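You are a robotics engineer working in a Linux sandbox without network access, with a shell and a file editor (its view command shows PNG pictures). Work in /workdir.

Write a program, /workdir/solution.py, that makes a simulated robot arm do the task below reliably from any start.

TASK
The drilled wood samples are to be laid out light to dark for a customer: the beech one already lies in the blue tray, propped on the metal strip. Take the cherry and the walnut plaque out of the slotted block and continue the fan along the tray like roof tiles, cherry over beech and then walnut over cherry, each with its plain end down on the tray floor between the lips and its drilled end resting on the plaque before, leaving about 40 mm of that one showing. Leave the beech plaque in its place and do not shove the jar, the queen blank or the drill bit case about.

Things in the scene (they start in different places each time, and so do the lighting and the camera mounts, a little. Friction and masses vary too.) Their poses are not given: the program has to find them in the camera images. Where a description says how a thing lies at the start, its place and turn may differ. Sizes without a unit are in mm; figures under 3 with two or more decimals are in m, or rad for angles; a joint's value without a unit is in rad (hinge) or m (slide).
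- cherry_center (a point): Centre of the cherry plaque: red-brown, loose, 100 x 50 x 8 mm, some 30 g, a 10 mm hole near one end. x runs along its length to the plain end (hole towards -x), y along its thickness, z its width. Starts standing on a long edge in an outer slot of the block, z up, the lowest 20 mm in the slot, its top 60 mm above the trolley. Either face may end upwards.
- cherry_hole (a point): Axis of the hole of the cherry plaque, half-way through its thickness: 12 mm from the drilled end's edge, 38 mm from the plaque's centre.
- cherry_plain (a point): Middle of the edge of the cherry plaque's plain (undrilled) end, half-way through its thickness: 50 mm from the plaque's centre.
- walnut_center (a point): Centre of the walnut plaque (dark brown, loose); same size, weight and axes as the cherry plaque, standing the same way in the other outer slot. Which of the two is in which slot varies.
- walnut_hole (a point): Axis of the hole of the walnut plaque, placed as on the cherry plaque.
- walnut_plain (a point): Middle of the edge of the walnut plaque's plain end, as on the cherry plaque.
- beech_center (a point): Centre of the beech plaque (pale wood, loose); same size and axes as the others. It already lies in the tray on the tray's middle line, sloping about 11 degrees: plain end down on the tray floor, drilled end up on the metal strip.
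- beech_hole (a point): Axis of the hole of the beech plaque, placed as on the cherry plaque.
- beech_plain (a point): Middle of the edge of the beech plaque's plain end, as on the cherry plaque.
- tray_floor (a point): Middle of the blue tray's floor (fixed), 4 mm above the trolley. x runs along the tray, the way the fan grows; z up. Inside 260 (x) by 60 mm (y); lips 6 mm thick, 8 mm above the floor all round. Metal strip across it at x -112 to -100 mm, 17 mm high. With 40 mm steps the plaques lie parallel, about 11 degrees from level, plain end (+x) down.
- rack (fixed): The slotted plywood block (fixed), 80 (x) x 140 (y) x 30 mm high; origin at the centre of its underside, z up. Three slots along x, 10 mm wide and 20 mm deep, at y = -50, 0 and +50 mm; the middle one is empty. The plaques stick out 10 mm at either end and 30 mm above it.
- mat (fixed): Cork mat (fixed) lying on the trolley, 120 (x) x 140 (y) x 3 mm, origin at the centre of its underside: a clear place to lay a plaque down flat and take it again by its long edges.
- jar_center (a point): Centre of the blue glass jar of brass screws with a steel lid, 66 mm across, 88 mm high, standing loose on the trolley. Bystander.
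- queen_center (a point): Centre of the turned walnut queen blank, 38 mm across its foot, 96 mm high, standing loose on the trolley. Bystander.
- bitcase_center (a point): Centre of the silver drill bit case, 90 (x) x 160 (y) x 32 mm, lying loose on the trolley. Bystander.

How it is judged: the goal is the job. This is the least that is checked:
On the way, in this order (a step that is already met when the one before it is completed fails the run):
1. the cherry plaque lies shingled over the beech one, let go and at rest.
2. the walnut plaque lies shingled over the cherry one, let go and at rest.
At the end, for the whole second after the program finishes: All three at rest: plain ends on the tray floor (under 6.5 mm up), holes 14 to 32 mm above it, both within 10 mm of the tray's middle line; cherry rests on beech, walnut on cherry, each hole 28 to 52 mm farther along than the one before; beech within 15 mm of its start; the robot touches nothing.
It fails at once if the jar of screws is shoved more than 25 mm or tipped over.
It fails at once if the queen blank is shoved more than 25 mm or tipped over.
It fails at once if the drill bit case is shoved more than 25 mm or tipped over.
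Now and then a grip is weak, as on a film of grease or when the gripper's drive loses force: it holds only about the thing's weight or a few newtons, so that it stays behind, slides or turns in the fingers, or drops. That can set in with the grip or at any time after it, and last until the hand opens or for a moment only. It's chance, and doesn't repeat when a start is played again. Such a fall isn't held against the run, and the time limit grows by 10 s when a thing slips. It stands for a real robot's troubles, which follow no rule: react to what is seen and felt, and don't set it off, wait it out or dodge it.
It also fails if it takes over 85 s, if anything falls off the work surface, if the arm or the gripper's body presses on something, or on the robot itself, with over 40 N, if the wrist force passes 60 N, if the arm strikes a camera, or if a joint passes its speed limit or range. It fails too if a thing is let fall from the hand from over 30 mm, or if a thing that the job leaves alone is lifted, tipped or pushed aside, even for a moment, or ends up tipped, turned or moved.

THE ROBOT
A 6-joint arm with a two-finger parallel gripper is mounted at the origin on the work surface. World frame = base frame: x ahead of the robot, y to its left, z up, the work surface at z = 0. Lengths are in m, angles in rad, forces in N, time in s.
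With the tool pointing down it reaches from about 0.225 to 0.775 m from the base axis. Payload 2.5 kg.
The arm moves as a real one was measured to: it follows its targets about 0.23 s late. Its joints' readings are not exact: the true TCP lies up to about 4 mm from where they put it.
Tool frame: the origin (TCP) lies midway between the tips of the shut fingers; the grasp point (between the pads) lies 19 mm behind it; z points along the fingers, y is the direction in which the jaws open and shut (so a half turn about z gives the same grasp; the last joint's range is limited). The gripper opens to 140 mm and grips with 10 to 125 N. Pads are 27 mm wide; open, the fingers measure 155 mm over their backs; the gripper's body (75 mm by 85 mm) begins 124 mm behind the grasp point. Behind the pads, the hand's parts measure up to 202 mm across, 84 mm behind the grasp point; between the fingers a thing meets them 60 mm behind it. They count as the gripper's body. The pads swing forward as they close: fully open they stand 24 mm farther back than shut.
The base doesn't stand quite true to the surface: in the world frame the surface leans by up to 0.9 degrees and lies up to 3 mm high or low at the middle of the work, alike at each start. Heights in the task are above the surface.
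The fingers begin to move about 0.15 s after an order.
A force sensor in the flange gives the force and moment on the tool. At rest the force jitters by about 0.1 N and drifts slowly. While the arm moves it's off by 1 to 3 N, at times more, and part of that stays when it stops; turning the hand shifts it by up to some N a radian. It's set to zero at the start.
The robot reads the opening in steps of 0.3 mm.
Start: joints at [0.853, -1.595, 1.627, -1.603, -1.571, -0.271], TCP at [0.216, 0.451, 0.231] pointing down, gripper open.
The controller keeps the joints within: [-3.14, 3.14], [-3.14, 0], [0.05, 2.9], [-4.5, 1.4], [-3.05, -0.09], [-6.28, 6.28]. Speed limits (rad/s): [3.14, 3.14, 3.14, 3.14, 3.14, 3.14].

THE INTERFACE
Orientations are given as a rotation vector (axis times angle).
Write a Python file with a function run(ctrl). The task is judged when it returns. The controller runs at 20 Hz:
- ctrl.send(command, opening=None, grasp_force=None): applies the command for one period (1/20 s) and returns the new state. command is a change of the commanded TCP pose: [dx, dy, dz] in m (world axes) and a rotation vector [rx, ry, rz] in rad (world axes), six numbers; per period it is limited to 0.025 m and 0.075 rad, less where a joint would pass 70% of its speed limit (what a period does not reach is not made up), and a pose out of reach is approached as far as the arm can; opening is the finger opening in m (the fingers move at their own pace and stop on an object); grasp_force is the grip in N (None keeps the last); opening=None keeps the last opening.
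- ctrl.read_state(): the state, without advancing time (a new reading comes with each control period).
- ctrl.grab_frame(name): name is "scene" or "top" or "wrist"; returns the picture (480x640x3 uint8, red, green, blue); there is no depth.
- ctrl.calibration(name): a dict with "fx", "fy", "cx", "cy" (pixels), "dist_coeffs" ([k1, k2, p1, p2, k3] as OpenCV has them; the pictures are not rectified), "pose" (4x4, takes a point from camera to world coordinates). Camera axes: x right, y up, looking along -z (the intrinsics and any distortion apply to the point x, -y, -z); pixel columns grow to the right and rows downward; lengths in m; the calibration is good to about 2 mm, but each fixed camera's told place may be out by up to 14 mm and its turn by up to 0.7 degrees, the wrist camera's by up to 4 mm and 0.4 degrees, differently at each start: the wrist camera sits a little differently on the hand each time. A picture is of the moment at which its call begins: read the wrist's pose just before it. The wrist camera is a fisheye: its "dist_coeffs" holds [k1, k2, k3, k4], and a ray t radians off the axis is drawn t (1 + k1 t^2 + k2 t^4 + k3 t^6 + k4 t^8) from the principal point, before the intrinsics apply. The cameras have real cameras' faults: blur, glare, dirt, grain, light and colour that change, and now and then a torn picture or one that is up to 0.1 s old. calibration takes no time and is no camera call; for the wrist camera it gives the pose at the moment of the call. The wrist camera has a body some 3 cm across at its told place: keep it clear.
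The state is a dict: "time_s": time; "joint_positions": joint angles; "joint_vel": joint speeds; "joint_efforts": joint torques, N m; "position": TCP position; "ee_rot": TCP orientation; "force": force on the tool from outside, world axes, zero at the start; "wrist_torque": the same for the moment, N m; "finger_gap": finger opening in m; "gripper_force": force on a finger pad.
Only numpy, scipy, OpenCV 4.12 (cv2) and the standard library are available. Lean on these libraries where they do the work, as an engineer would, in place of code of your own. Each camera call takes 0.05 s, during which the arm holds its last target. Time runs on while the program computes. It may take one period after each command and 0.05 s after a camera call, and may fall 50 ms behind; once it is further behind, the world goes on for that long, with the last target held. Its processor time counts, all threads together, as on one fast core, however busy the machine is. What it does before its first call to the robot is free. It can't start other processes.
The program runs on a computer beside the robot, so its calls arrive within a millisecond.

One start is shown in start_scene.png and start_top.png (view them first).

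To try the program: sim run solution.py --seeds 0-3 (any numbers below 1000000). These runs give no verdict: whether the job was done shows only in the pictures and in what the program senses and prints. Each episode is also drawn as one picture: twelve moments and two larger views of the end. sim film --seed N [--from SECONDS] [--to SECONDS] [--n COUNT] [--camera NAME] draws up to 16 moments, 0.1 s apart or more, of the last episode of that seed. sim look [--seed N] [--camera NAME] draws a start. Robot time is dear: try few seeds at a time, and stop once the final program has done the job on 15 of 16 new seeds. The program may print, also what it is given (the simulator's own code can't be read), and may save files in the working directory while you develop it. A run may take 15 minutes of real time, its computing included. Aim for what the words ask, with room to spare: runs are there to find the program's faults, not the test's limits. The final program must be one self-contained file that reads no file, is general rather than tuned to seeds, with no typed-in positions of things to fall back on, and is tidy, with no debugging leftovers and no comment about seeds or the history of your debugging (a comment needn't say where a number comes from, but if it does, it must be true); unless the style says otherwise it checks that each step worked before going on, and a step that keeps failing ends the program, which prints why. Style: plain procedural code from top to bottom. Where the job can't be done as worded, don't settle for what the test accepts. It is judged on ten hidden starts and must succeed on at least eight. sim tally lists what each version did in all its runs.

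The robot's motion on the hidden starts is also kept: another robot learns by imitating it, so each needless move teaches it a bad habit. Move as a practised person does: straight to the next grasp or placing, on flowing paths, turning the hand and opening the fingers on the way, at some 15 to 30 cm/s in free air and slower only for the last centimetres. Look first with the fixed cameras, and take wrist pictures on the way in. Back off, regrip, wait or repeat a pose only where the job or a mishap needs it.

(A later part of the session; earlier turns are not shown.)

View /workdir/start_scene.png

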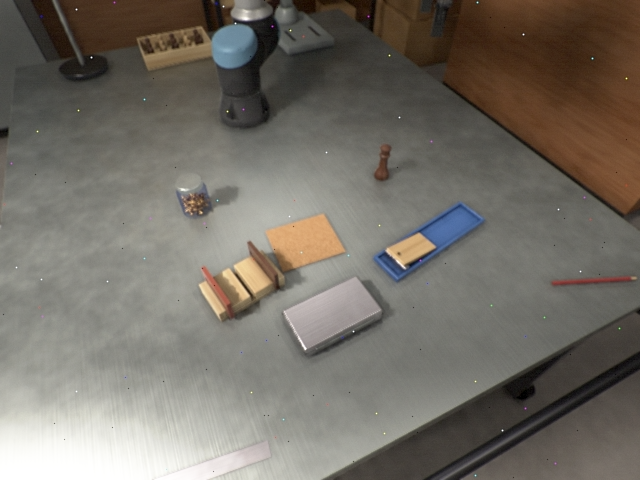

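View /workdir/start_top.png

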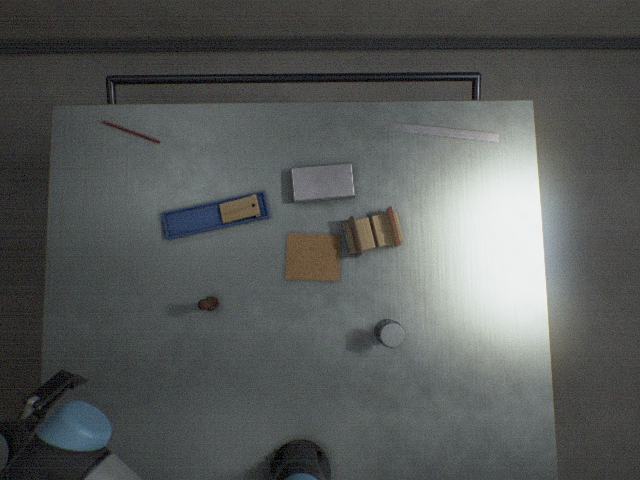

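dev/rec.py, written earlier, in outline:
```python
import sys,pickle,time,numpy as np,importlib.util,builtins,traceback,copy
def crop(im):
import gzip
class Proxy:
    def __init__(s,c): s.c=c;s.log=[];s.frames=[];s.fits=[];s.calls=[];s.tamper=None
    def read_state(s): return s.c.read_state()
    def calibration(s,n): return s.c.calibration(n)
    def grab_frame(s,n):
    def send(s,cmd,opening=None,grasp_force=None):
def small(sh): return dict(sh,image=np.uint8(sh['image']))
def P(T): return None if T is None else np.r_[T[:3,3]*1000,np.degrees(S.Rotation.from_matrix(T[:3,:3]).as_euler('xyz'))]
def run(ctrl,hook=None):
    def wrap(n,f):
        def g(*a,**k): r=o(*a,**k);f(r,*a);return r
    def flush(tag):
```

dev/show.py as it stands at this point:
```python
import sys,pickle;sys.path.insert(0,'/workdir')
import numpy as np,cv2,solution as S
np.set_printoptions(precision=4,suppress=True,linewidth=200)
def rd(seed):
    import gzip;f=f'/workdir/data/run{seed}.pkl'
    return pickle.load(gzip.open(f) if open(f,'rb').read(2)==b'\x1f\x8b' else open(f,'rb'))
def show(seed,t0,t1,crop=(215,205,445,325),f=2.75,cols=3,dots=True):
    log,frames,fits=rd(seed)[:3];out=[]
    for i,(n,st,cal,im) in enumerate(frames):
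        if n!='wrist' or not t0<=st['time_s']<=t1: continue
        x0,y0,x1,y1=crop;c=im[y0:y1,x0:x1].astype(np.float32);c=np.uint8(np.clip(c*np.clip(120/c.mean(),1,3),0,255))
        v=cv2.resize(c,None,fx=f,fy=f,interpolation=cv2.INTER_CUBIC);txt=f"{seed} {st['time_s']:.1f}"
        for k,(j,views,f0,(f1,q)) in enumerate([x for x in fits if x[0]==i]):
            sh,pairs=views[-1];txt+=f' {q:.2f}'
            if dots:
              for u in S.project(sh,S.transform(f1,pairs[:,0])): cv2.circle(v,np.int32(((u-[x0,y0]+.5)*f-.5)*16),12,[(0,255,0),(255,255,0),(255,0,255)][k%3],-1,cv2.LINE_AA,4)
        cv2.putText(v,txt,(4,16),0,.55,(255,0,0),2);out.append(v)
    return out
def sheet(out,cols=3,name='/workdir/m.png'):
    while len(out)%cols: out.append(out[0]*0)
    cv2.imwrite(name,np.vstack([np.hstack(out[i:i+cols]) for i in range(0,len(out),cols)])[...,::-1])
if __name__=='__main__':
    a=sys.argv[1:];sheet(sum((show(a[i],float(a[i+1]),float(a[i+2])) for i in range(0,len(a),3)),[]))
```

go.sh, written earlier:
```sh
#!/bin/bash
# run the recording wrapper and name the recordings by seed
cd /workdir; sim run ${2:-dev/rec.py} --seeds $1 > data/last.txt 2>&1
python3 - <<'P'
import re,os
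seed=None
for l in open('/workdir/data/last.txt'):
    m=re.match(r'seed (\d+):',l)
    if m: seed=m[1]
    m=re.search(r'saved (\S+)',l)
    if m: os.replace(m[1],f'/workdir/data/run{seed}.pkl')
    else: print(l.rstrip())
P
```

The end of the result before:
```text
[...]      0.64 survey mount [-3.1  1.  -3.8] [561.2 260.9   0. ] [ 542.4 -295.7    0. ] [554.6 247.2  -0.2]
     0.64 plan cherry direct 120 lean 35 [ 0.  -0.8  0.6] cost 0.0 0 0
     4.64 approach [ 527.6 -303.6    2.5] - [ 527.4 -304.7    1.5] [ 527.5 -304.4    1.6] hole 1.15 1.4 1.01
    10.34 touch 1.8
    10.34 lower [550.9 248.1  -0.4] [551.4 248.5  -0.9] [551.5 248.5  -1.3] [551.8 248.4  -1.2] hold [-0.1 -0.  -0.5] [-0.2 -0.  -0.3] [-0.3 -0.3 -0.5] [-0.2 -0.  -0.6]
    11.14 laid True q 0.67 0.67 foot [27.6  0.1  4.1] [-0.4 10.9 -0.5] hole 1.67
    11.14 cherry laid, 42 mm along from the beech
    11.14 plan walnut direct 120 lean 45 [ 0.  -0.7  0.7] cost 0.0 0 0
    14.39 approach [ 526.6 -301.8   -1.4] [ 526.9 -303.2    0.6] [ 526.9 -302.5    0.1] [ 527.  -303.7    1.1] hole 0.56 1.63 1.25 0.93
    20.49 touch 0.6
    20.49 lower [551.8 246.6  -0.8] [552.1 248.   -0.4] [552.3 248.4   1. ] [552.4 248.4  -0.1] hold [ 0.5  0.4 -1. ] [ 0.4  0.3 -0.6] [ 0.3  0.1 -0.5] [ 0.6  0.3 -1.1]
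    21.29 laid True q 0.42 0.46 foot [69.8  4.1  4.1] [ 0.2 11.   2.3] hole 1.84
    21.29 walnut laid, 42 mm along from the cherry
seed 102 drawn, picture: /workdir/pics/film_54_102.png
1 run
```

```bash
cd /workdir && python3 -m pyflakes solution.py; awk 'length>120{print FILENAME": "FNR}' solution.py; sed -n '/^# ---* the steps/,$p' solution.py
```

```bash
cd /workdir && cat > dev/second.py <<'E'
import sys;sys.path.insert(0,'/workdir/dev')
import rec
def hook(S,p,say):
    f=S.seen_laid;n=[0]
    def g(*a):
        n[0]+=1;return f(*a) and n[0]%2==0
    S.seen_laid=g
def run(ctrl): rec.run(ctrl,hook)
E
dev/go.sh 24 dev/second.py
```

```text
# ------------------------------------------------------------------------------------------ the steps
# Each step returns None if it worked, and otherwise what went wrong.

WRONG_SLOT = "it stands in the other slot"
WRONG_END = "its hole is at the other end"
TURNED = "it no longer sits right in the fingers"
DROPPED = "it slipped out of the fingers"
CAUGHT = "it touched down too early, as on a lip"


def approach(arm, scene, name, grip):
    """Bring the open hand down over the plaque, measuring and checking it on the way."""
    slotted = [n for n in ("cherry", "walnut") if in_slot(scene, n)]
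    if name in slotted:
        names, play, speeds = ["rack", *slotted], RACK_PLAY, (0.17, 0.10, 0.07, 0.05)
        reaches = np.array([0.024, 0.016, 0.008, 0.008]) + arm["doubt"] / 2
    else:
        names, play, speeds, reaches = [name], AT_REST, (0.17, 0.08, 0.025, 0.025), [0.004] * 4
    tool = scene[name] @ grip["tool"]
    queue(arm, backed_off(path_end(arm), to_travel(path_end(arm))), 0.18)
    queue(arm, backed_off(tool, max(to_travel(tool), 0.08)), FREE_SPEED)
    follow(arm, opening=grip["opening"])
    seen, hole = [], 0.0
    for height, speed in zip((0.07, 0.045, 0.028, 0.014), speeds):
        queue(arm, backed_off(scene[name] @ grip["tool"], height), speed)
        if not follow(arm, push=10 if height > 0.04 else 6):
            return "the hand met something on its way down"
        shot = look(arm)
        frame = locate(shot, scene, names, play, [reaches[len(seen)]] * 2, 0.33 if name in slotted else 0.24)
        if frame is not None:
            seen.append(frame)
            update_scene(scene, names, median_pose(seen))
            hole += len(seen) / 2 * hole_evidence(shot, scene[name])
    if len(seen) < 2:
        return "the wrist camera does not make it out"
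    if len(names) == 3 and redness(shot, scene["cherry"]) < redness(shot, scene["walnut"]):
        scene["cherry"], scene["walnut"] = scene["walnut"], scene["cherry"]
        return WRONG_SLOT
    if hole < -1.5:
        scene[name] = scene[name] @ END_FOR_END
        return WRONG_END
    frame = locate(shot, scene, [name], IN_SLOT) if name in slotted else None
    if frame is not None:
        scene[name] = scene[name] @ pose(((inv(scene[name]) @ frame)[0, 3], 0, 0))
    return None


def take(arm, scene, name, grip):
    """The last centimetre, the grip and the lift. The pads swing forward as they shut: the hand yields."""
    width, slotted = grip["width"], in_slot(scene, name)
    queue(arm, scene[name] @ grip["tool"], 0.035 if slotted else 0.022)
    if not follow(arm, 0.3, opening=width + 0.012 if slotted else None, push=5):
        halt(arm, lifted(path_end(arm), 0.003))
    rest = arm["ctrl"].read_state()["force"][2]
    for opening in [*np.linspace(width + 0.009, width - 0.006, 6), *[width - 0.016] * 3]:
        state = tick(arm, opening)
        if state["force"][2] > rest + 6:
            halt(arm, lifted(tool_pose(state), 0.0005))
    if not width - 0.0045 < state["finger_gap"] < width + 0.004:
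        follow(arm, 0.3, opening=grip["opening"])
        return "the fingers did not close on it"
    queue(arm, lifted(path_end(arm), 0.03), 0.10)
    queue(arm, lifted(path_end(arm), to_travel(path_end(arm))), 0.2)
    return None


def carry(arm, scene, name, grip, push=np.inf):
    """Follow the queued path with the plaque in hand."""
    least_gap = grip["width"] - 0.008
    if follow(arm, push=push, least_gap=least_gap):
        return None
    state = arm["ctrl"].read_state()
    scene[name] = tool_pose(state) @ inv(grip["tool"])
    return DROPPED if state["finger_gap"] < least_gap else TURNED


def check_hold(shot, scene, name, grip):
    """The plaque's pose in the hand, looked for farther afield in case it has slid or turned, or None."""
    scene[name] = shot["tool"] @ inv(grip["tool"])
    views = [(shot, visible_edges(shot, scene, [name]))]
    along, about = np.eye(3)[[1, 0] if grip["width"] > 0.075 else [0, 1]]
    _, stayed = search(views, scene[name], grid(0.002 * along, 0.001))
    frame, moved = search(views, scene[name], grid(0.024 * along, 0.001), grid(0.9 * about, 0.1))
    if moved > stayed + 0.25:
        scene[name] = frame
    frame = locate(shot, scene, [name], IN_HAND + 0.003 * np.r_[along, 8 * about])
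    if frame is None:
        return inv(grip["tool"]) if stayed > 0.35 else None
    return inv(shot["tool"]) @ frame


def over_tray(scene, tool, height):
    """A pose above the release pose, moved aside if need be so that the held plaque doesn't hide the fan."""
    across, camera = scene["tray"][:3, 1], tool[:3, :3] @ CAMERA
    view = np.arctan2(camera @ across, camera[2])
    slant = view - np.copysign(0.42, view) if abs(view) < 0.42 else 0.0
    return pose(height * UP + np.tan(slant) * max(height - 0.018, 0) * across) @ tool


def touch_down(arm, goal):
    """Lower the hand slowly until it feels the support. Returns how far above the goal that was."""
    queue(arm, lifted(goal, -0.007), 0.013)
    follow(arm, 0.5, push=3)
    return path_end(arm)[2, 3] - goal[2, 3]


def lower_into_tray(arm, scene, name, grip):
    """Carry the plaque over, rolling it flat, and lower it until it touches down in its place.

    It hides much of the fan, so the tray is fitted to all the pictures taken on the way down together.
    """
    views, holds, missed, expected = [], [], 0, scene["tray"]
    goal = release_pose(scene, name) @ grip["tool"]
    queue(arm, over_tray(scene, goal, to_travel(goal)), FREE_SPEED)
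    trouble = carry(arm, scene, name, grip)
    if trouble:
        return trouble
    for height, speed in ((0.06, 0.17), (0.036, 0.09), (0.018, 0.06), (0.006, 0.04)):
        queue(arm, over_tray(scene, goal, height), speed)
        trouble = carry(arm, scene, name, grip, push=10)
        if trouble:
            return trouble
        shot = look(arm)
        hold = check_hold(shot, scene, name, grip)
        if hold is None:
            missed += 1
        else:
            holds.append(hold)
        views.append((shot, visible_edges(shot, scene, fan(name))))
        frame = fit(views, expected, TRAY_PLAY, [0.006 + arm["doubt"]] * 2)
        if frame is not None:
            update_scene(scene, fan(name), frame)
        held = median_pose(holds) if holds else inv(grip["tool"])
        goal, slip = release_pose(scene, name) @ inv(held), grip["tool"] @ held
        if missed > 1 or (len(holds) > 1 and norm(turn_of(slip)) > 0.15):
            return TURNED
        if norm(slip[:3, 3]) > 0.008 and placing_cost(scene, name, grip, goal) == np.inf:
            return TURNED
    if scene["tray"] is not expected:
        arm["doubt"] = 0.0
    return CAUGHT if touch_down(arm, goal) > 0.0033 else None


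def let_go(arm, grip):
    """Open the fingers and go back up."""
    follow(arm, 0.15, opening=grip["width"] + 0.014)
    queue(arm, backed_off(path_end(arm), 0.015), 0.07)
    queue(arm, backed_off(path_end(arm), to_travel(path_end(arm))), 0.18)
    follow(arm)


def lies_right(scene, name):
    """Whether the plaque lies straight and a step along, its plain end down between the lips."""
    foot, turn = foot_of(scene, name), turn_of(inv(scene["tray"]) @ face_up(scene[name]))
    return (0.034 < step_of(scene, name) < 0.049 and foot[2] < FLOOR + 0.004 and abs(foot[1]) < 0.005
            and norm(turn - (0, SLOPE, 0)) < 0.08)


def seen_laid(shot, scene, name):
    """Whether the plaque is seen to lie right. The hand may be moving: only its place in the fan is taken over.

    Dark wood shows faint edges against the tray, so a weak fit will do if the hole shows where it says.
    """
    scene[name] = release_pose(scene, name, steeper=0.0)
    view = dict(scene)
    frame = locate(shot, view, fan(name), (0.001, *TRAY_PLAY[1:]), (0, 0.006))
    if frame is not None:
        move_things(view, fan(name) + [name], frame)
    frame = locate(shot, view, [name], AS_LAID, (0.01, 0.01), least=0.15)
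    if frame is None or hole_evidence(shot, frame) < 0.35:
        return False
    scene[name] = scene["tray"] @ inv(view["tray"]) @ frame
    return lies_right(scene, name)


def lay_in_tray(arm, scene, name, grip):
    """Set the plaque down on the one before, with a second go if it catches on something."""
    trouble = lower_into_tray(arm, scene, name, grip)
    if trouble == CAUGHT:
        print(f"{name}: {trouble}")
        trouble = lower_into_tray(arm, scene, name, grip)
    if trouble not in (None, CAUGHT):
        return trouble
    let_go(arm, grip)
    if seen_laid(look(arm), scene, name) or seen_laid(look_down_on(arm, scene[name][:2, 3]), scene, name):
        return None
    return "it does not seem to lie right"


def lay_on_mat(arm, scene, name, grip):
    """Put the plaque down on the mat, to be taken again from there."""
    queue(arm, lifted(path_end(arm), to_travel(path_end(arm))), 0.18)
    here, tools = arm["path"][-1], [target @ grip["tool"] for target in mat_poses(scene)]
    costs = [placing_cost(scene, name, grip, tool) + 0.15 * norm(to_numbers(tool, here[5])[3:] - here[3:])
             for tool in tools]
    if min(costs) == np.inf:
        raise RuntimeError(f"there is no room to put the {name} plaque on the mat")
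    goal = tools[np.argmin(costs)]
    for height, speed in ((to_travel(goal), FREE_SPEED), (0.06, 0.17), (0.03, 0.06)):
        queue(arm, lifted(goal, height), speed)
    if carry(arm, scene, name, grip):
        return DROPPED
    touch_down(arm, goal)
    let_go(arm, grip)
    scene[name] = goal @ inv(grip["tool"])
    return "it is on the mat, to be taken again"


def shingle_plaque(arm, scene, name):
    """Get one plaque from wherever it is onto the one before."""
    for _ in range(TRIES):
        grip, direct = choose_grip(arm, scene, name)
        trouble = approach(arm, scene, name, grip) or take(arm, scene, name, grip)
        if not trouble and direct:
            trouble = lay_in_tray(arm, scene, name, grip)
            if not trouble:
                return
        if trouble in (None, TURNED):
            trouble = lay_on_mat(arm, scene, name, grip)
        print(f"{name}: {trouble}")
        if trouble not in (WRONG_SLOT, WRONG_END):
            find_again(arm, scene, name)
            if lies_right(scene, name):
                return
    raise RuntimeError(f"the {name} plaque is not in place after {TRIES} tries")


def run(ctrl):
    start = tool_pose(ctrl.read_state())
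    arm = {
        "ctrl": ctrl,
        "sent": start,                    # the pose commanded so far
        "path": [to_numbers(start, 0.0)],
        "times": [0.0],                   # when each pose of the path is due
        "mount": np.eye(4),               # correction to the wrist camera's told pose
        "doubt": 0.02,                    # how much wider to search until the wrist camera has seen the tray
    }
    try:
        scene = look_around(arm)
        for name in ("cherry", "walnut"):
            shingle_plaque(arm, scene, name)
            print(f"{name} laid, {1000 * step_of(scene, name):.0f} mm along from the {fan(name)[-1]}")
    except RuntimeError as reason:
        print(f"Stopped: {reason}.")
    follow(arm, 0.6)
```

```text
seed 24: ran (26.19 s, 0.34 s of it while the program computed)
  peaks (forces smoothed over 0.04 s; joint_speed as a share of its limit): {'wrist_N': 14.31, 'joint_speed': 0.53}
  printed:
     0.66 survey mount [-4.   3.8 -1.8] [609.2 282.5  -0. ] [ 527.8 -202.1   -0. ] [622.8 267.7   1. ]
     0.66 plan cherry direct 120 lean 45 [ 0.  -0.7  0.7] cost 0.0 0 0
     4.46 approach - [ 537.7 -224.     0.5] [ 537.6 -221.9   -0.2] [ 537.2 -222.2    0.7] hole 1.91 2.55 2.45
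    10.41 touch -0.2
    10.41 lower [623.5 264.7   1. ] [623.5 264.7   1.3] [623.3 264.6   1.2] [623.4 264.6   1.2] hold [-0.1 -0.2  0.1] [ 0.1 -0.  -0.3] [-0.1 -0.1 -0.5] [ 0.2  0.1 -0.5]
    11.21 laid False q 0.61 0.63 foot [27.5  0.   4. ] [ 0. 11.  0.] hole 0.22
    12.76 laid True q 0.74 0.76 foot [27.7  2.3  3.9] [ 0.6 11.1  2. ] hole 2.11
    12.76 cherry laid, 42 mm along from the beech
    12.76 plan walnut direct 120 lean 45 [ 0.  -0.7  0.7] cost 0.0 0 0
    15.86 approach - - [ 537.9 -219.6   -0.6] [ 537.7 -220.2    0.1] hole 2.7 3.02
    21.76 touch 1.3
    21.76 lower [623.3 261.9   0.8] [623.1 265.7   1. ] [622.8 265.6   0.5] [622.5 265.2  -0.3] hold [ 0.3  0.3 -0.4] [ 0.3  0.3 -0.5] [ 0.4  0.4 -0.6] [ 0.5  0.5 -1. ]
    22.56 laid True q 0.55 0.57 foot [71.1  1.5  4. ] [ 0.  11.1 -0.3] hole 0.71
    24.11 laid True q 0.78 0.68 foot [71.7  4.6  3.3] [ 0.4 11.3  0.4] hole 1.36
    24.11 walnut laid, 44 mm along from the cherry
seed 24 drawn, picture: /workdir/pics/film_55_24.png
1 run
```

```bash
cd /workdir && python3 - <<'E'
import sys;sys.path.insert(0,'dev')
from show import *
o=[]
for a,b in ((11.1,11.3),(22.4,22.6),(23.9,24.2)):
    k=dict(crop=(240,185,440,305),f=4.5)
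    o+=show(24,a,b,**k)[-1:]+show(24,a,b,dots=False,**k)[-1:]
sheet(o,2)
sheet(show(24,14.8,15.9,crop=(215,130,445,290))+show(24,3.4,3.9,crop=(215,130,445,290)),3,'m2.png')
E
```

View /workdir/m.png

View /workdir/m2.png

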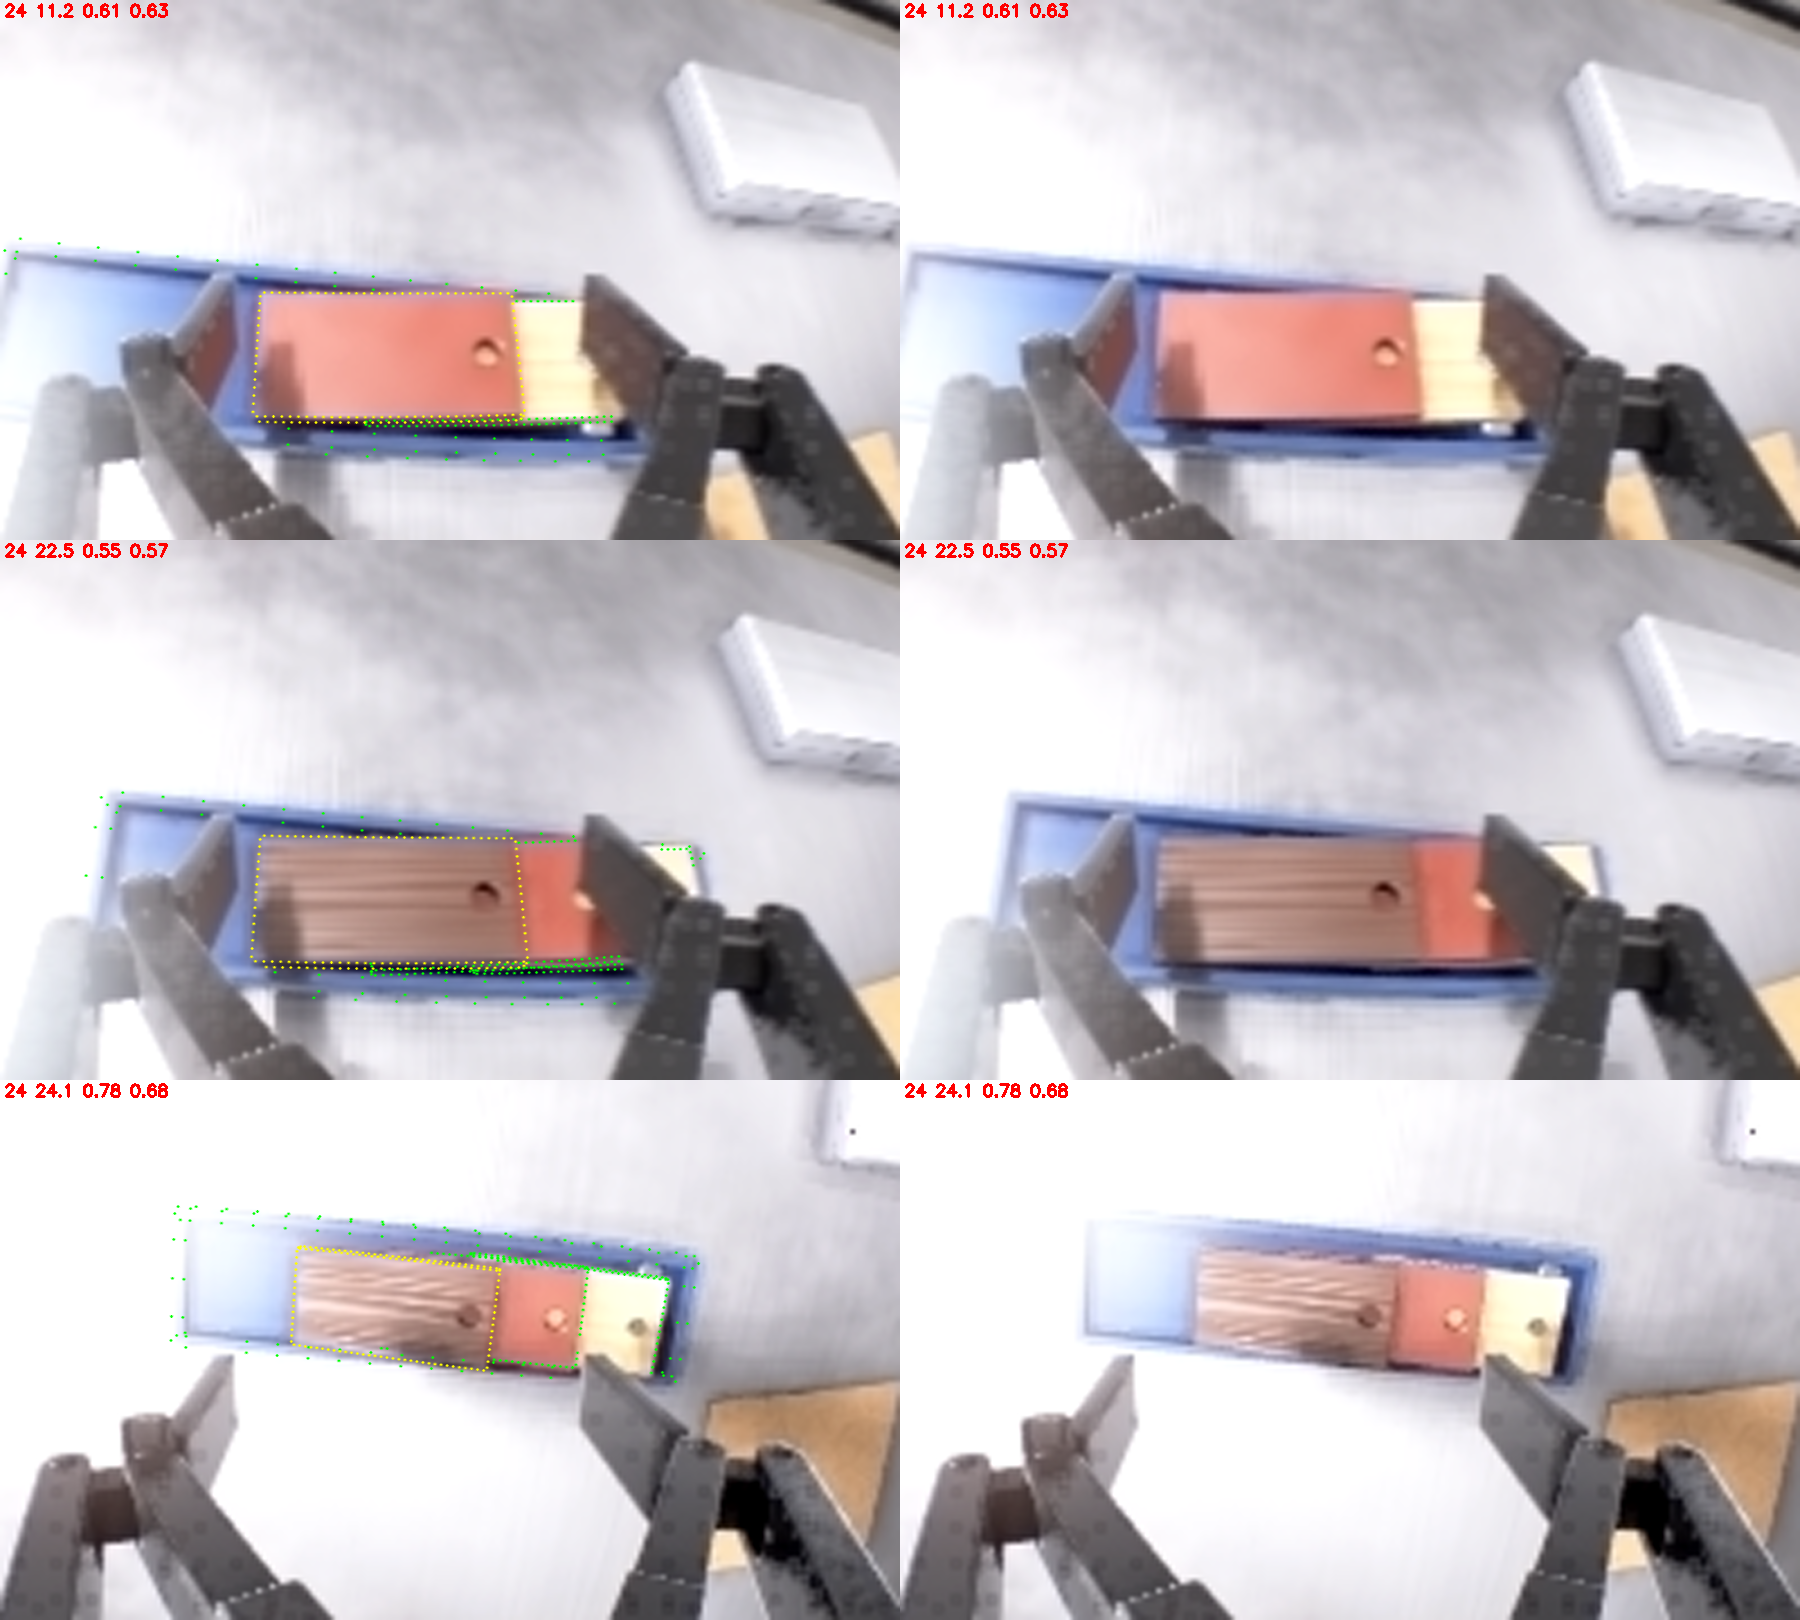

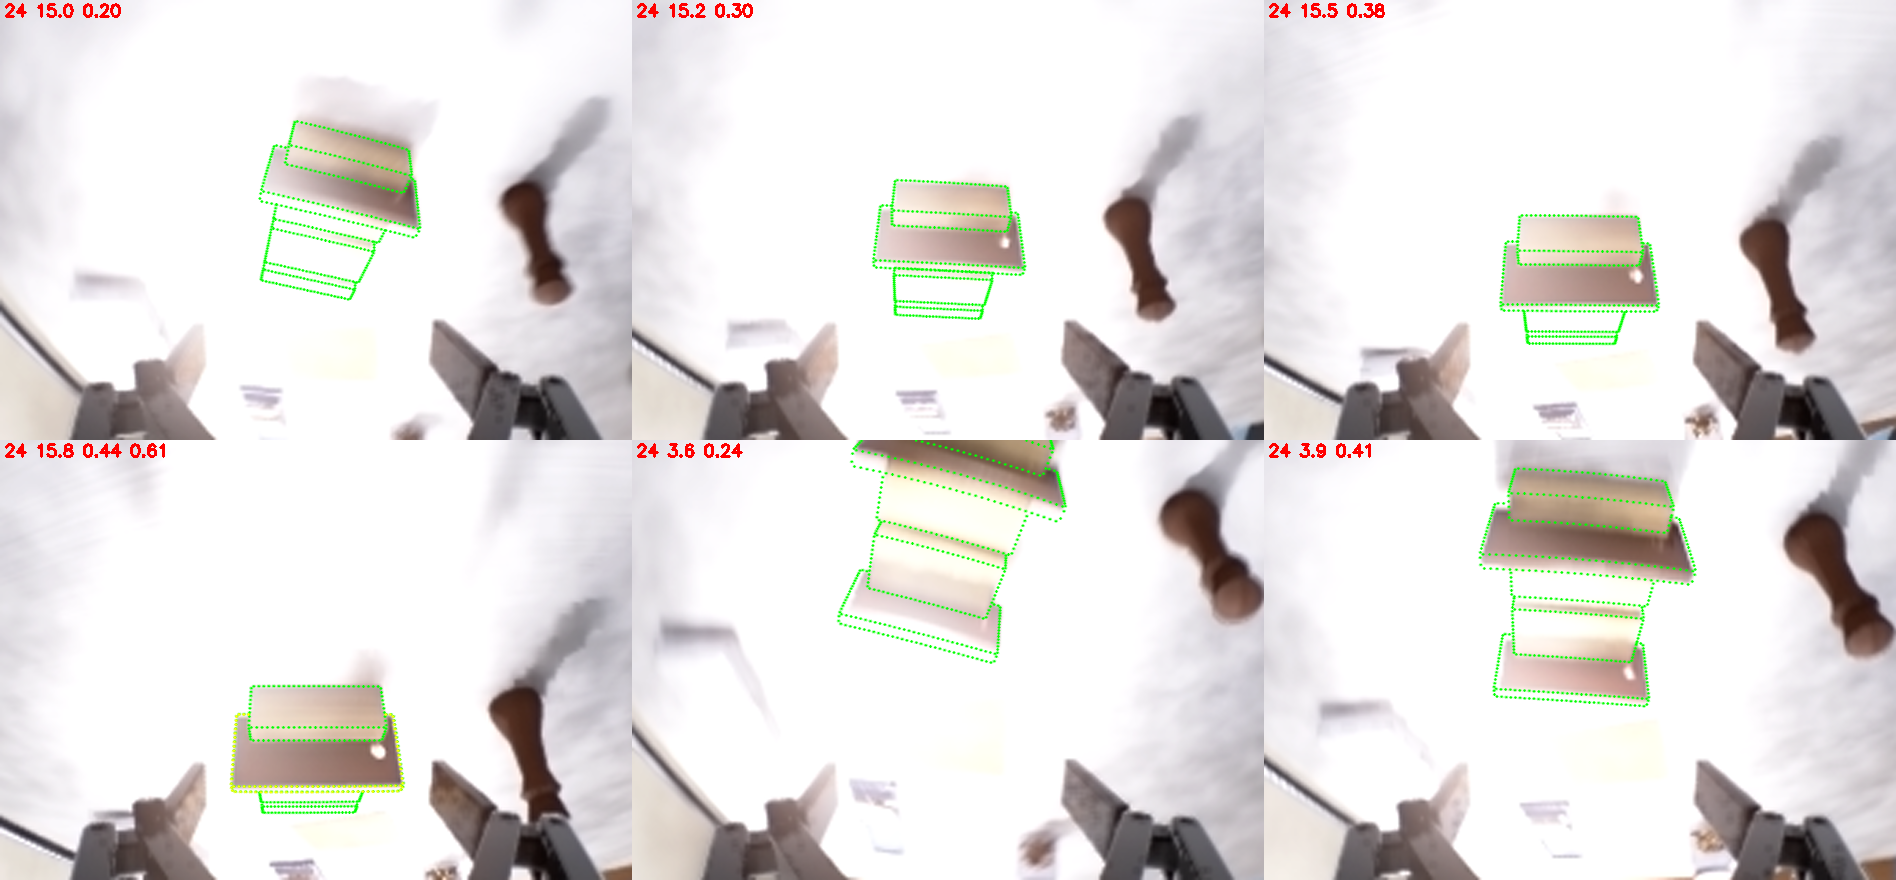

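```bash
cd /workdir && cat > dev/red.py <<'E'
import sys;sys.path.insert(0,'/workdir/dev')
from show import *
from numpy.linalg import inv,norm
np.set_printoptions(precision=2,suppress=True,linewidth=220,floatmode='fixed',sign=' ')
def col(sh,f):
    r,g,b=np.log(S.sample(sh['image'],S.project(sh,S.upper_half(f)))[0]+10).T;return np.array([np.median(r-g),np.median(g-b),np.median(r)])
for seed in [*range(25),102]:
    log,fr,fits=rd(seed)[:3];mk=lambda i:dict(fr[i][2],image=np.float32(fr[i][3]))
    top,side=mk(0),mk(3);top['image']=np.float32(np.median([fr[i][3] for i in range(3)],0));sc=S.survey(top,side)
    d=col(top,sc['cherry'])-col(top,sc['walnut']);txt=f"{seed:3d} top {S.redness(top,sc['cherry'])-S.redness(top,sc['walnut']):5.2f} {d}  wrist"
    ws=[f for f in fits if 3<fr[f[0]][1]['time_s']<5.4 and abs(f[3][0][2,3])<.012][:4]
    for i,views,f0,(f1,q) in ws:
        sh=dict(views[0][0],image=np.float32(fr[i][3]));sh['image']=S.unveiled(sh);T=f1@inv(sc['rack'])
        txt+=f" {S.redness(sh,T@sc['cherry'])-S.redness(sh,T@sc['walnut']):5.2f}"
    print(txt,col(sh,T@sc['cherry']),col(sh,T@sc['walnut']))
E
python3 dev/red.py
```

```text
Traceback (most recent call last):
  File "/workdir/dev/red.py", line 9, in <module>
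    top,side=mk(0),mk(3);top['image']=np.float32(np.median([fr[i][3] for i in range(3)],0));sc=S.survey(top,side)
                                                                                               ~~~~~~~~^^^^^^^^^^
  File "/workdir/solution.py", line 644, in survey
    frame = locate(top, scene, names, FROM_ABOVE, (0.006, 0.006))
  File "/workdir/solution.py", line 470, in locate
    return fit([(shot, visible_edges(shot, scene, names))], scene[names[0]], play, reach, least)
                       ~~~~~~~~~~~~~^^^^^^^^^^^^^^^^^^^^
  File "/workdir/solution.py", line 373, in visible_edges
    seen = sample(hand_mask(shot), project(shot, pairs[None, :, 0]))[0] == 0
                  ~~~~~~~~~^^^^^^
  File "/workdir/solution.py", line 333, in hand_mask
    return covered(shot, transform(shot["tool"], hand_parts(shot["gap"])[:-1]), 1)
                                   ~~~~^^^^^^^^
KeyError: 'tool'
```

```bash
cd /workdir && sed -i "s/mk=lambda i:dict(fr\[i\]\[2\],image=np.float32(fr\[i\]\[3\]))/mk=lambda i:dict(fr[i][2],image=np.float32(fr[i][3]),tool=S.tool_pose(fr[i][1]),gap=.14)/" dev/red.py && python3 dev/red.py
```

```text
  0 top  0.33 [ 0.18 -0.02  0.48]  wrist  0.22  0.20  0.22  0.21 [ 0.31 -0.00  5.13] [ 0.24  0.06  4.63]
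  1 top  0.35 [ 0.24  0.00  0.34]  wrist  0.35  0.23  0.22  0.28 [ 0.33  0.05  3.42] [ 0.11  0.18  3.23]
  2 top  0.36 [ 0.25  0.00  0.35]  wrist  0.05  0.16  0.37  0.41 [ 0.38  0.17  4.53] [ 0.10  0.11  4.05]
  3 top  0.31 [ 0.22 -0.02  0.30]  wrist  0.32  0.34  0.34  0.37 [ 0.52  0.23  4.51] [ 0.22  0.15  4.29]
  4 top  0.25 [ 0.16 -0.00  0.29]  wrist  0.35  0.41  0.38  0.32 [ 0.42  0.10  4.30] [ 0.20  0.32  3.99]
  5 top  0.34 [ 0.22 -0.00  0.41]  wrist  0.26  0.25  0.14  0.13 [ 0.42  0.04  4.52] [ 0.39  0.21  4.18]
  6 top  0.29 [ 0.20 -0.04  0.29]  wrist  0.18  0.14  0.22  0.27 [ 0.30  0.01  3.76] [ 0.13  0.09  3.44]
  7 top  0.27 [ 0.17 -0.02  0.33]  wrist  0.27  0.23  0.17  0.24 [ 0.21  0.06  4.20] [ 0.11  0.08  3.75]
  8 top  0.28 [ 0.20 -0.04  0.29]  wrist  0.35  0.30  0.23  0.19 [ 0.41  0.06  4.38] [ 0.29  0.14  4.12]
  9 top  0.28 [ 0.19 -0.01  0.31]  wrist  0.14  0.07  0.05  0.07 [ 0.10 -0.02  4.77] [ 0.09  0.05  4.58]
 10 top  0.32 [ 0.20 -0.01  0.40]  wrist  0.26  0.30  0.34  0.27 [ 0.46  0.11  3.81] [ 0.28  0.22  3.49]
 11 top  0.27 [ 0.20 -0.00  0.26]  wrist  0.19  0.19  0.23  0.16 [ 0.20  0.05  4.13] [ 0.13  0.19  3.81]
 12 top  0.27 [ 0.16 -0.03  0.38]  wrist  0.44  0.34  0.29  0.32 [ 0.48  0.17  4.46] [ 0.23  0.29  4.24]
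 13 top  0.26 [ 0.18  0.00  0.25]  wrist  0.05  0.04  0.09  0.18 [ 0.26  0.16  4.53] [ 0.08  0.11  4.53]
 14 top  0.32 [ 0.23  0.01  0.29]  wrist  0.43  0.45  0.49  0.56 [ 0.71  0.25  4.35] [ 0.29  0.12  3.90]
 15 top  0.20 [ 0.09 -0.02  0.34]  wrist  0.33  0.31  0.28  0.27 [ 0.38 -0.00  4.54] [ 0.20  0.02  4.26]
 16 top  0.20 [ 0.12 -0.01  0.27]  wrist  0.47  0.17  0.16  0.15 [ 0.37  0.10  4.61] [ 0.28  0.23  4.44]
 17 top  0.29 [ 0.22 -0.02  0.25]  wrist  0.24  0.18  0.22  0.22 [ 0.54  0.32  3.87] [ 0.35  0.58  3.76]
 18 top  0.27 [ 0.18 -0.03  0.29]  wrist  0.14  0.09  0.12  0.16 [ 0.21  0.00  4.11] [ 0.10  0.03  3.92]
 19 top  0.21 [ 0.08  0.00  0.41]  wrist  0.14  0.28  0.40  0.38 [ 0.50  0.15  4.97] [ 0.24  0.15  4.57]
 20 top  0.38 [ 0.27  0.00  0.36]  wrist  0.49  0.50  0.57  0.59 [ 0.52  0.28  4.26] [ 0.10  0.12  3.67]
 21 top  0.34 [ 0.25  0.02  0.28]  wrist  0.16  0.23  0.19  0.23 [ 0.68  0.21  3.86] [ 0.52  0.59  3.60]
 22 top  0.35 [ 0.27  0.01  0.29]  wrist  0.27  0.20  0.20  0.22 [ 0.35  0.02  4.23] [ 0.21  0.10  3.98]
 23 top  0.14 [ 0.09 -0.01  0.14]  wrist  0.43  0.41  0.44  0.45 [ 0.59  0.21  4.87] [ 0.27  0.11  4.42]
 24 top  0.33 [ 0.21 -0.02  0.42]  wrist -0.08  0.04  0.14  0.20 [ 0.33  0.10  5.20] [ 0.22  0.06  4.91]
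102 top  0.26 [ 0.21  0.05  0.18]  wrist  0.15  0.58  0.65  0.64 [ 0.63  0.24  5.01] [ 0.21  0.09  4.26]
```

```bash
cd /workdir && python3 - <<'E'
s=open('solution.py').read()
def rep(a,b):
    global s
    assert s.count(a)==1,(s.count(a),a)
    s=s.replace(a,b)
rep("0.33 if name in slotted else 0.24)","least=0.27)")
rep('''    if len(names) == 3 and redness(shot, scene["cherry"]) < redness(shot, scene["walnut"]):''','''    if len(names) == 3 and redness(shot, scene["cherry"]) < redness(shot, scene["walnut"]) - 0.12:''')
rep("hole_evidence(shot, frame) < 0.35","hole_evidence(shot, frame) < 0.15")
rep('''    frame = locate(shot, scene, [name], IN_SLOT) if name in slotted else None
    if frame is not None:
''','''    frame = locate(shot, scene, [name], IN_SLOT) if name in slotted else None
    if frame is not None:  # it may stand a little along its slot
''')
rep('''# Each step returns None if it worked, and otherwise what went wrong.''','''# A step that can fail returns None if it worked, and otherwise what went wrong.''')
rep('''    if scene["tray"] is not expected:
        arm["doubt"] = 0.0
    return CAUGHT''','''    return CAUGHT''')
rep('''    views, holds, missed, expected = [], [], 0, scene["tray"]
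''','''    views, holds, missed = [], [], 0
    expected, reach = scene["tray"], 0.006 + arm["doubt"]
''')
rep('''        frame = fit(views, expected, TRAY_PLAY, [0.006 + arm["doubt"]] * 2)
        if frame is not None:
            update_scene(scene, fan(name), frame)
''','''        frame = fit(views, expected, TRAY_PLAY, (reach, reach))
        if frame is not None:
            update_scene(scene, fan(name), frame)
            arm["doubt"] = 0.0
''')
open('solution.py','w').write(s)
E
python3 -m pyflakes solution.py; md5sum solution.py; sim run solution.py --seeds 200-203
```

```text
755ef6e2d622d60928410dd9ec88ad94  solution.py
seed 200: ran (22.17 s, 0.12 s of it while the program computed)
  peaks (forces smoothed over 0.04 s; joint_speed as a share of its limit): {'wrist_N': 12.88, 'joint_speed': 0.44}
  printed:
    cherry laid, 42 mm along from the beech
    walnut laid, 43 mm along from the cherry
seed 201: ran (22.92 s, 0.23 s of it while the program computed)
  peaks (forces smoothed over 0.04 s; joint_speed as a share of its limit): {'wrist_N': 14.03, 'joint_speed': 0.41}
  printed:
    cherry laid, 43 mm along from the beech
    walnut laid, 41 mm along from the cherry
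seed 202: ran (22.4 s, 0.25 s of it while the program computed)
  peaks (forces smoothed over 0.04 s; joint_speed as a share of its limit): {'wrist_N': 15.91, 'joint_speed': 0.48}
  printed:
    cherry laid, 42 mm along from the beech
    walnut laid, 40 mm along from the cherry
seed 203: ran (26.86 s, 0.36 s of it while the program computed)
  peaks (forces smoothed over 0.04 s; joint_speed as a share of its limit): {'wrist_N': 12.46, 'joint_speed': 0.42}
  printed:
    cherry laid, 42 mm along from the beech
    walnut: it slipped out of the fingers
    walnut laid, 42 mm along from the cherry
seed 200 drawn, picture: /workdir/pics/film_59_200.png
seed 201 drawn, picture: /workdir/pics/film_59_201.png
seed 202 drawn, picture: /workdir/pics/film_59_202.png
seed 203 drawn, picture: /workdir/pics/film_59_203.png
4 run
```

```bash
cd /workdir && sim run solution.py --seeds 204-207; cat > dev/ends.py <<'E'
import sys,glob,re,cv2,numpy as np
out=[]
for seed in sys.argv[1:]:
    f=max(glob.glob(f'/workdir/pics/film_*_{seed}.png'),key=lambda f:int(f.split('_')[1]));im=cv2.imread(f)
    v=cv2.resize(im[675+175:675+275,225:395],None,fx=2.7,fy=2.7,interpolation=cv2.INTER_CUBIC);cv2.putText(v,seed,(4,18),0,.6,(0,0,255),2)
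    out.append(np.vstack([v,cv2.resize(im[675+130:675+330,720:1060],(v.shape[1],270))]))
cv2.imwrite('/workdir/m.png',np.vstack([np.hstack(out[i:i+4]) for i in range(0,len(out),4)]))
E
python3 dev/ends.py $(seq 200 207)
```

View /workdir/m.png

```text
seed 204: ran (22.83 s, 0.18 s of it while the program computed)
  peaks (forces smoothed over 0.04 s; joint_speed as a share of its limit): {'wrist_N': 15.42, 'joint_speed': 0.43}
  printed:
    cherry laid, 41 mm along from the beech
    walnut laid, 43 mm along from the cherry
seed 205: ran (24.76 s, 0.21 s of it while the program computed)
  peaks (forces smoothed over 0.04 s; joint_speed as a share of its limit): {'wrist_N': 13.47, 'joint_speed': 0.39}
  printed:
    cherry laid, 43 mm along from the beech
    walnut laid, 42 mm along from the cherry
seed 206: ran (26.52 s, 0.07 s of it while the program computed)
  peaks (forces smoothed over 0.04 s; joint_speed as a share of its limit): {'wrist_N': 17.01, 'joint_speed': 0.66}
  printed:
    cherry laid, 42 mm along from the beech
    walnut: it slipped out of the fingers
    walnut laid, 48 mm along from the cherry
seed 207: ran (26.65 s, 0.2 s of it while the program computed)
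  peaks (forces smoothed over 0.04 s; joint_speed as a share of its limit): {'wrist_N': 21.48, 'joint_speed': 0.43}
  printed:
    cherry: it slipped out of the fingers
    cherry laid, 42 mm along from the beech
    walnut laid, 42 mm along from the cherry
seed 204 drawn, picture: /workdir/pics/film_63_204.png
seed 205 drawn, picture: /workdir/pics/film_63_205.png
seed 206 drawn, picture: /workdir/pics/film_63_206.png
seed 207 drawn, picture: /workdir/pics/film_63_207.png
4 run
```

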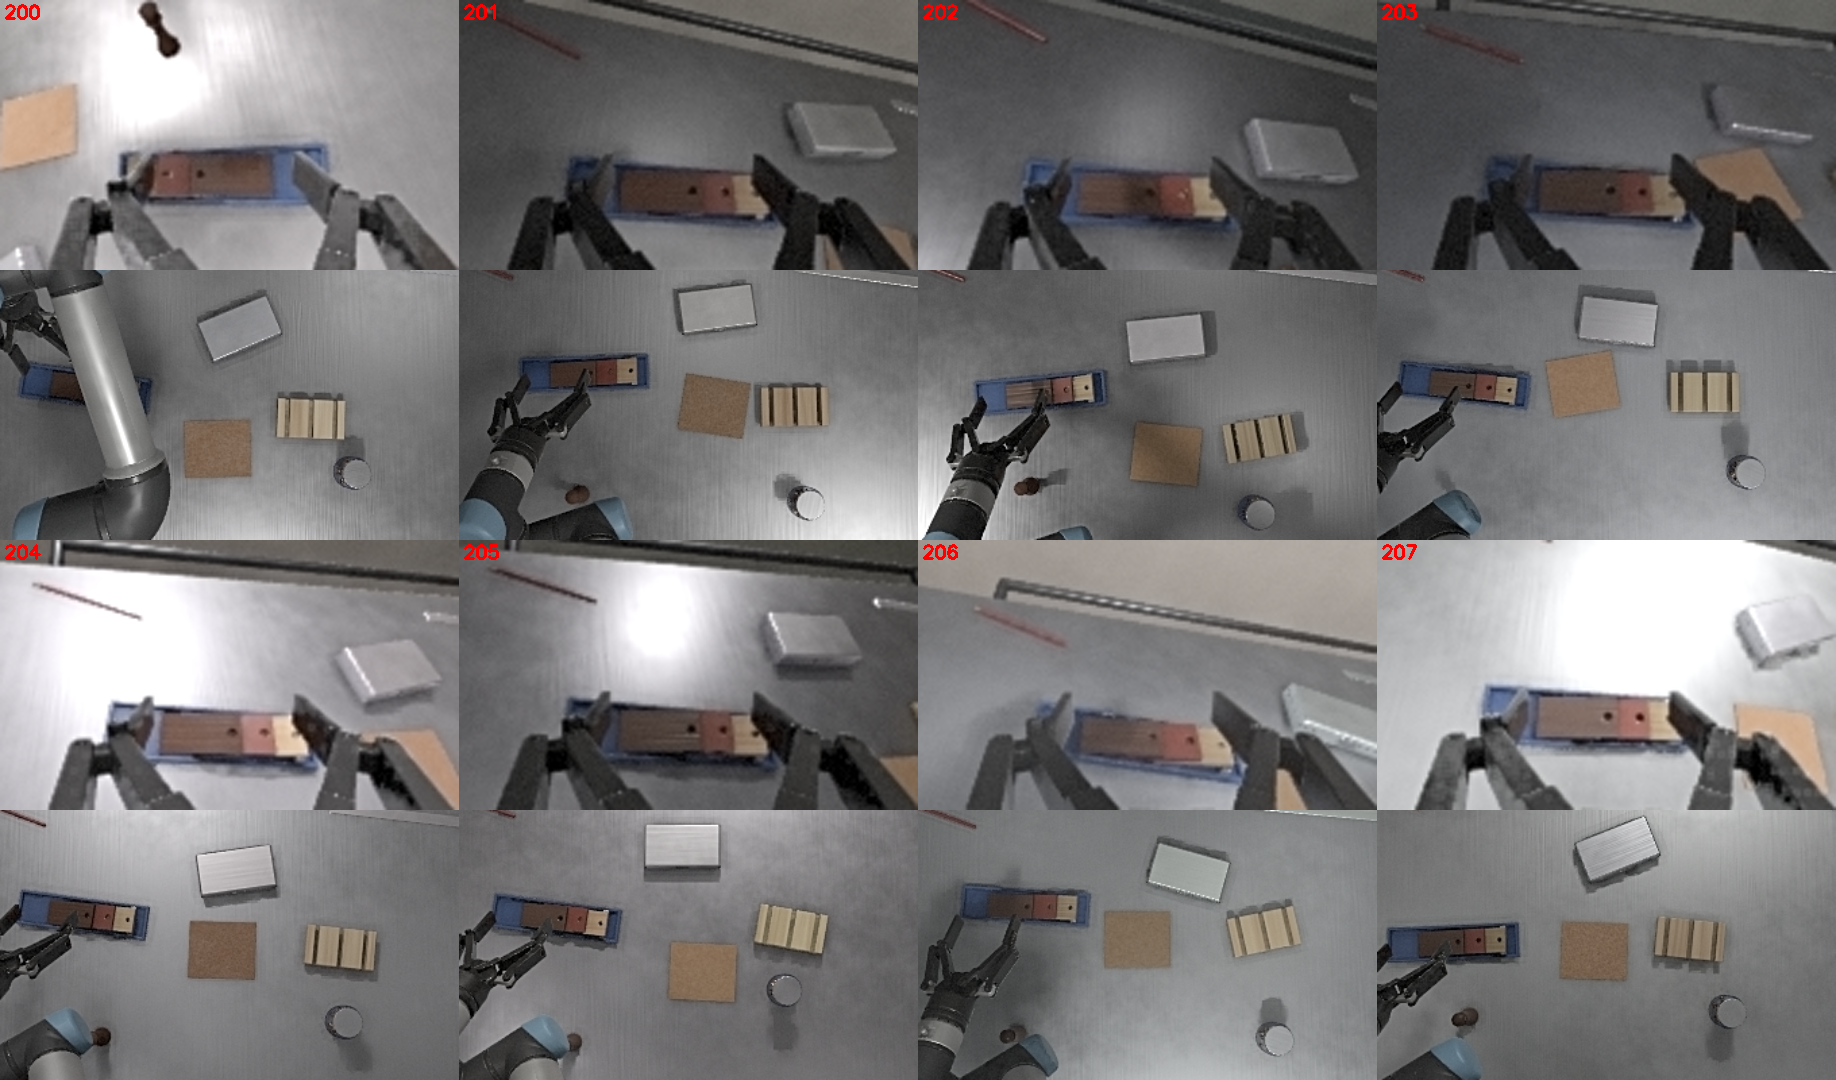

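```bash
cd /workdir && sim film --seed 206 --from 21 --to 26.5 --n 12 --camera wrist; python3 - <<'E'
import cv2,numpy as np
im=cv2.imread('/workdir/pics/film_63_206.png')
a=cv2.resize(im[675+175:675+235,745:865],None,fx=8,fy=8,interpolation=cv2.INTER_CUBIC)
b=cv2.resize(im[675+222:675+282,250:370],None,fx=8,fy=8,interpolation=cv2.INTER_CUBIC)
cv2.imwrite('/workdir/m.png',np.vstack([a,b]))
E
```

View /workdir/m.png

```text
picture: /workdir/pics/part_4_206.png
```

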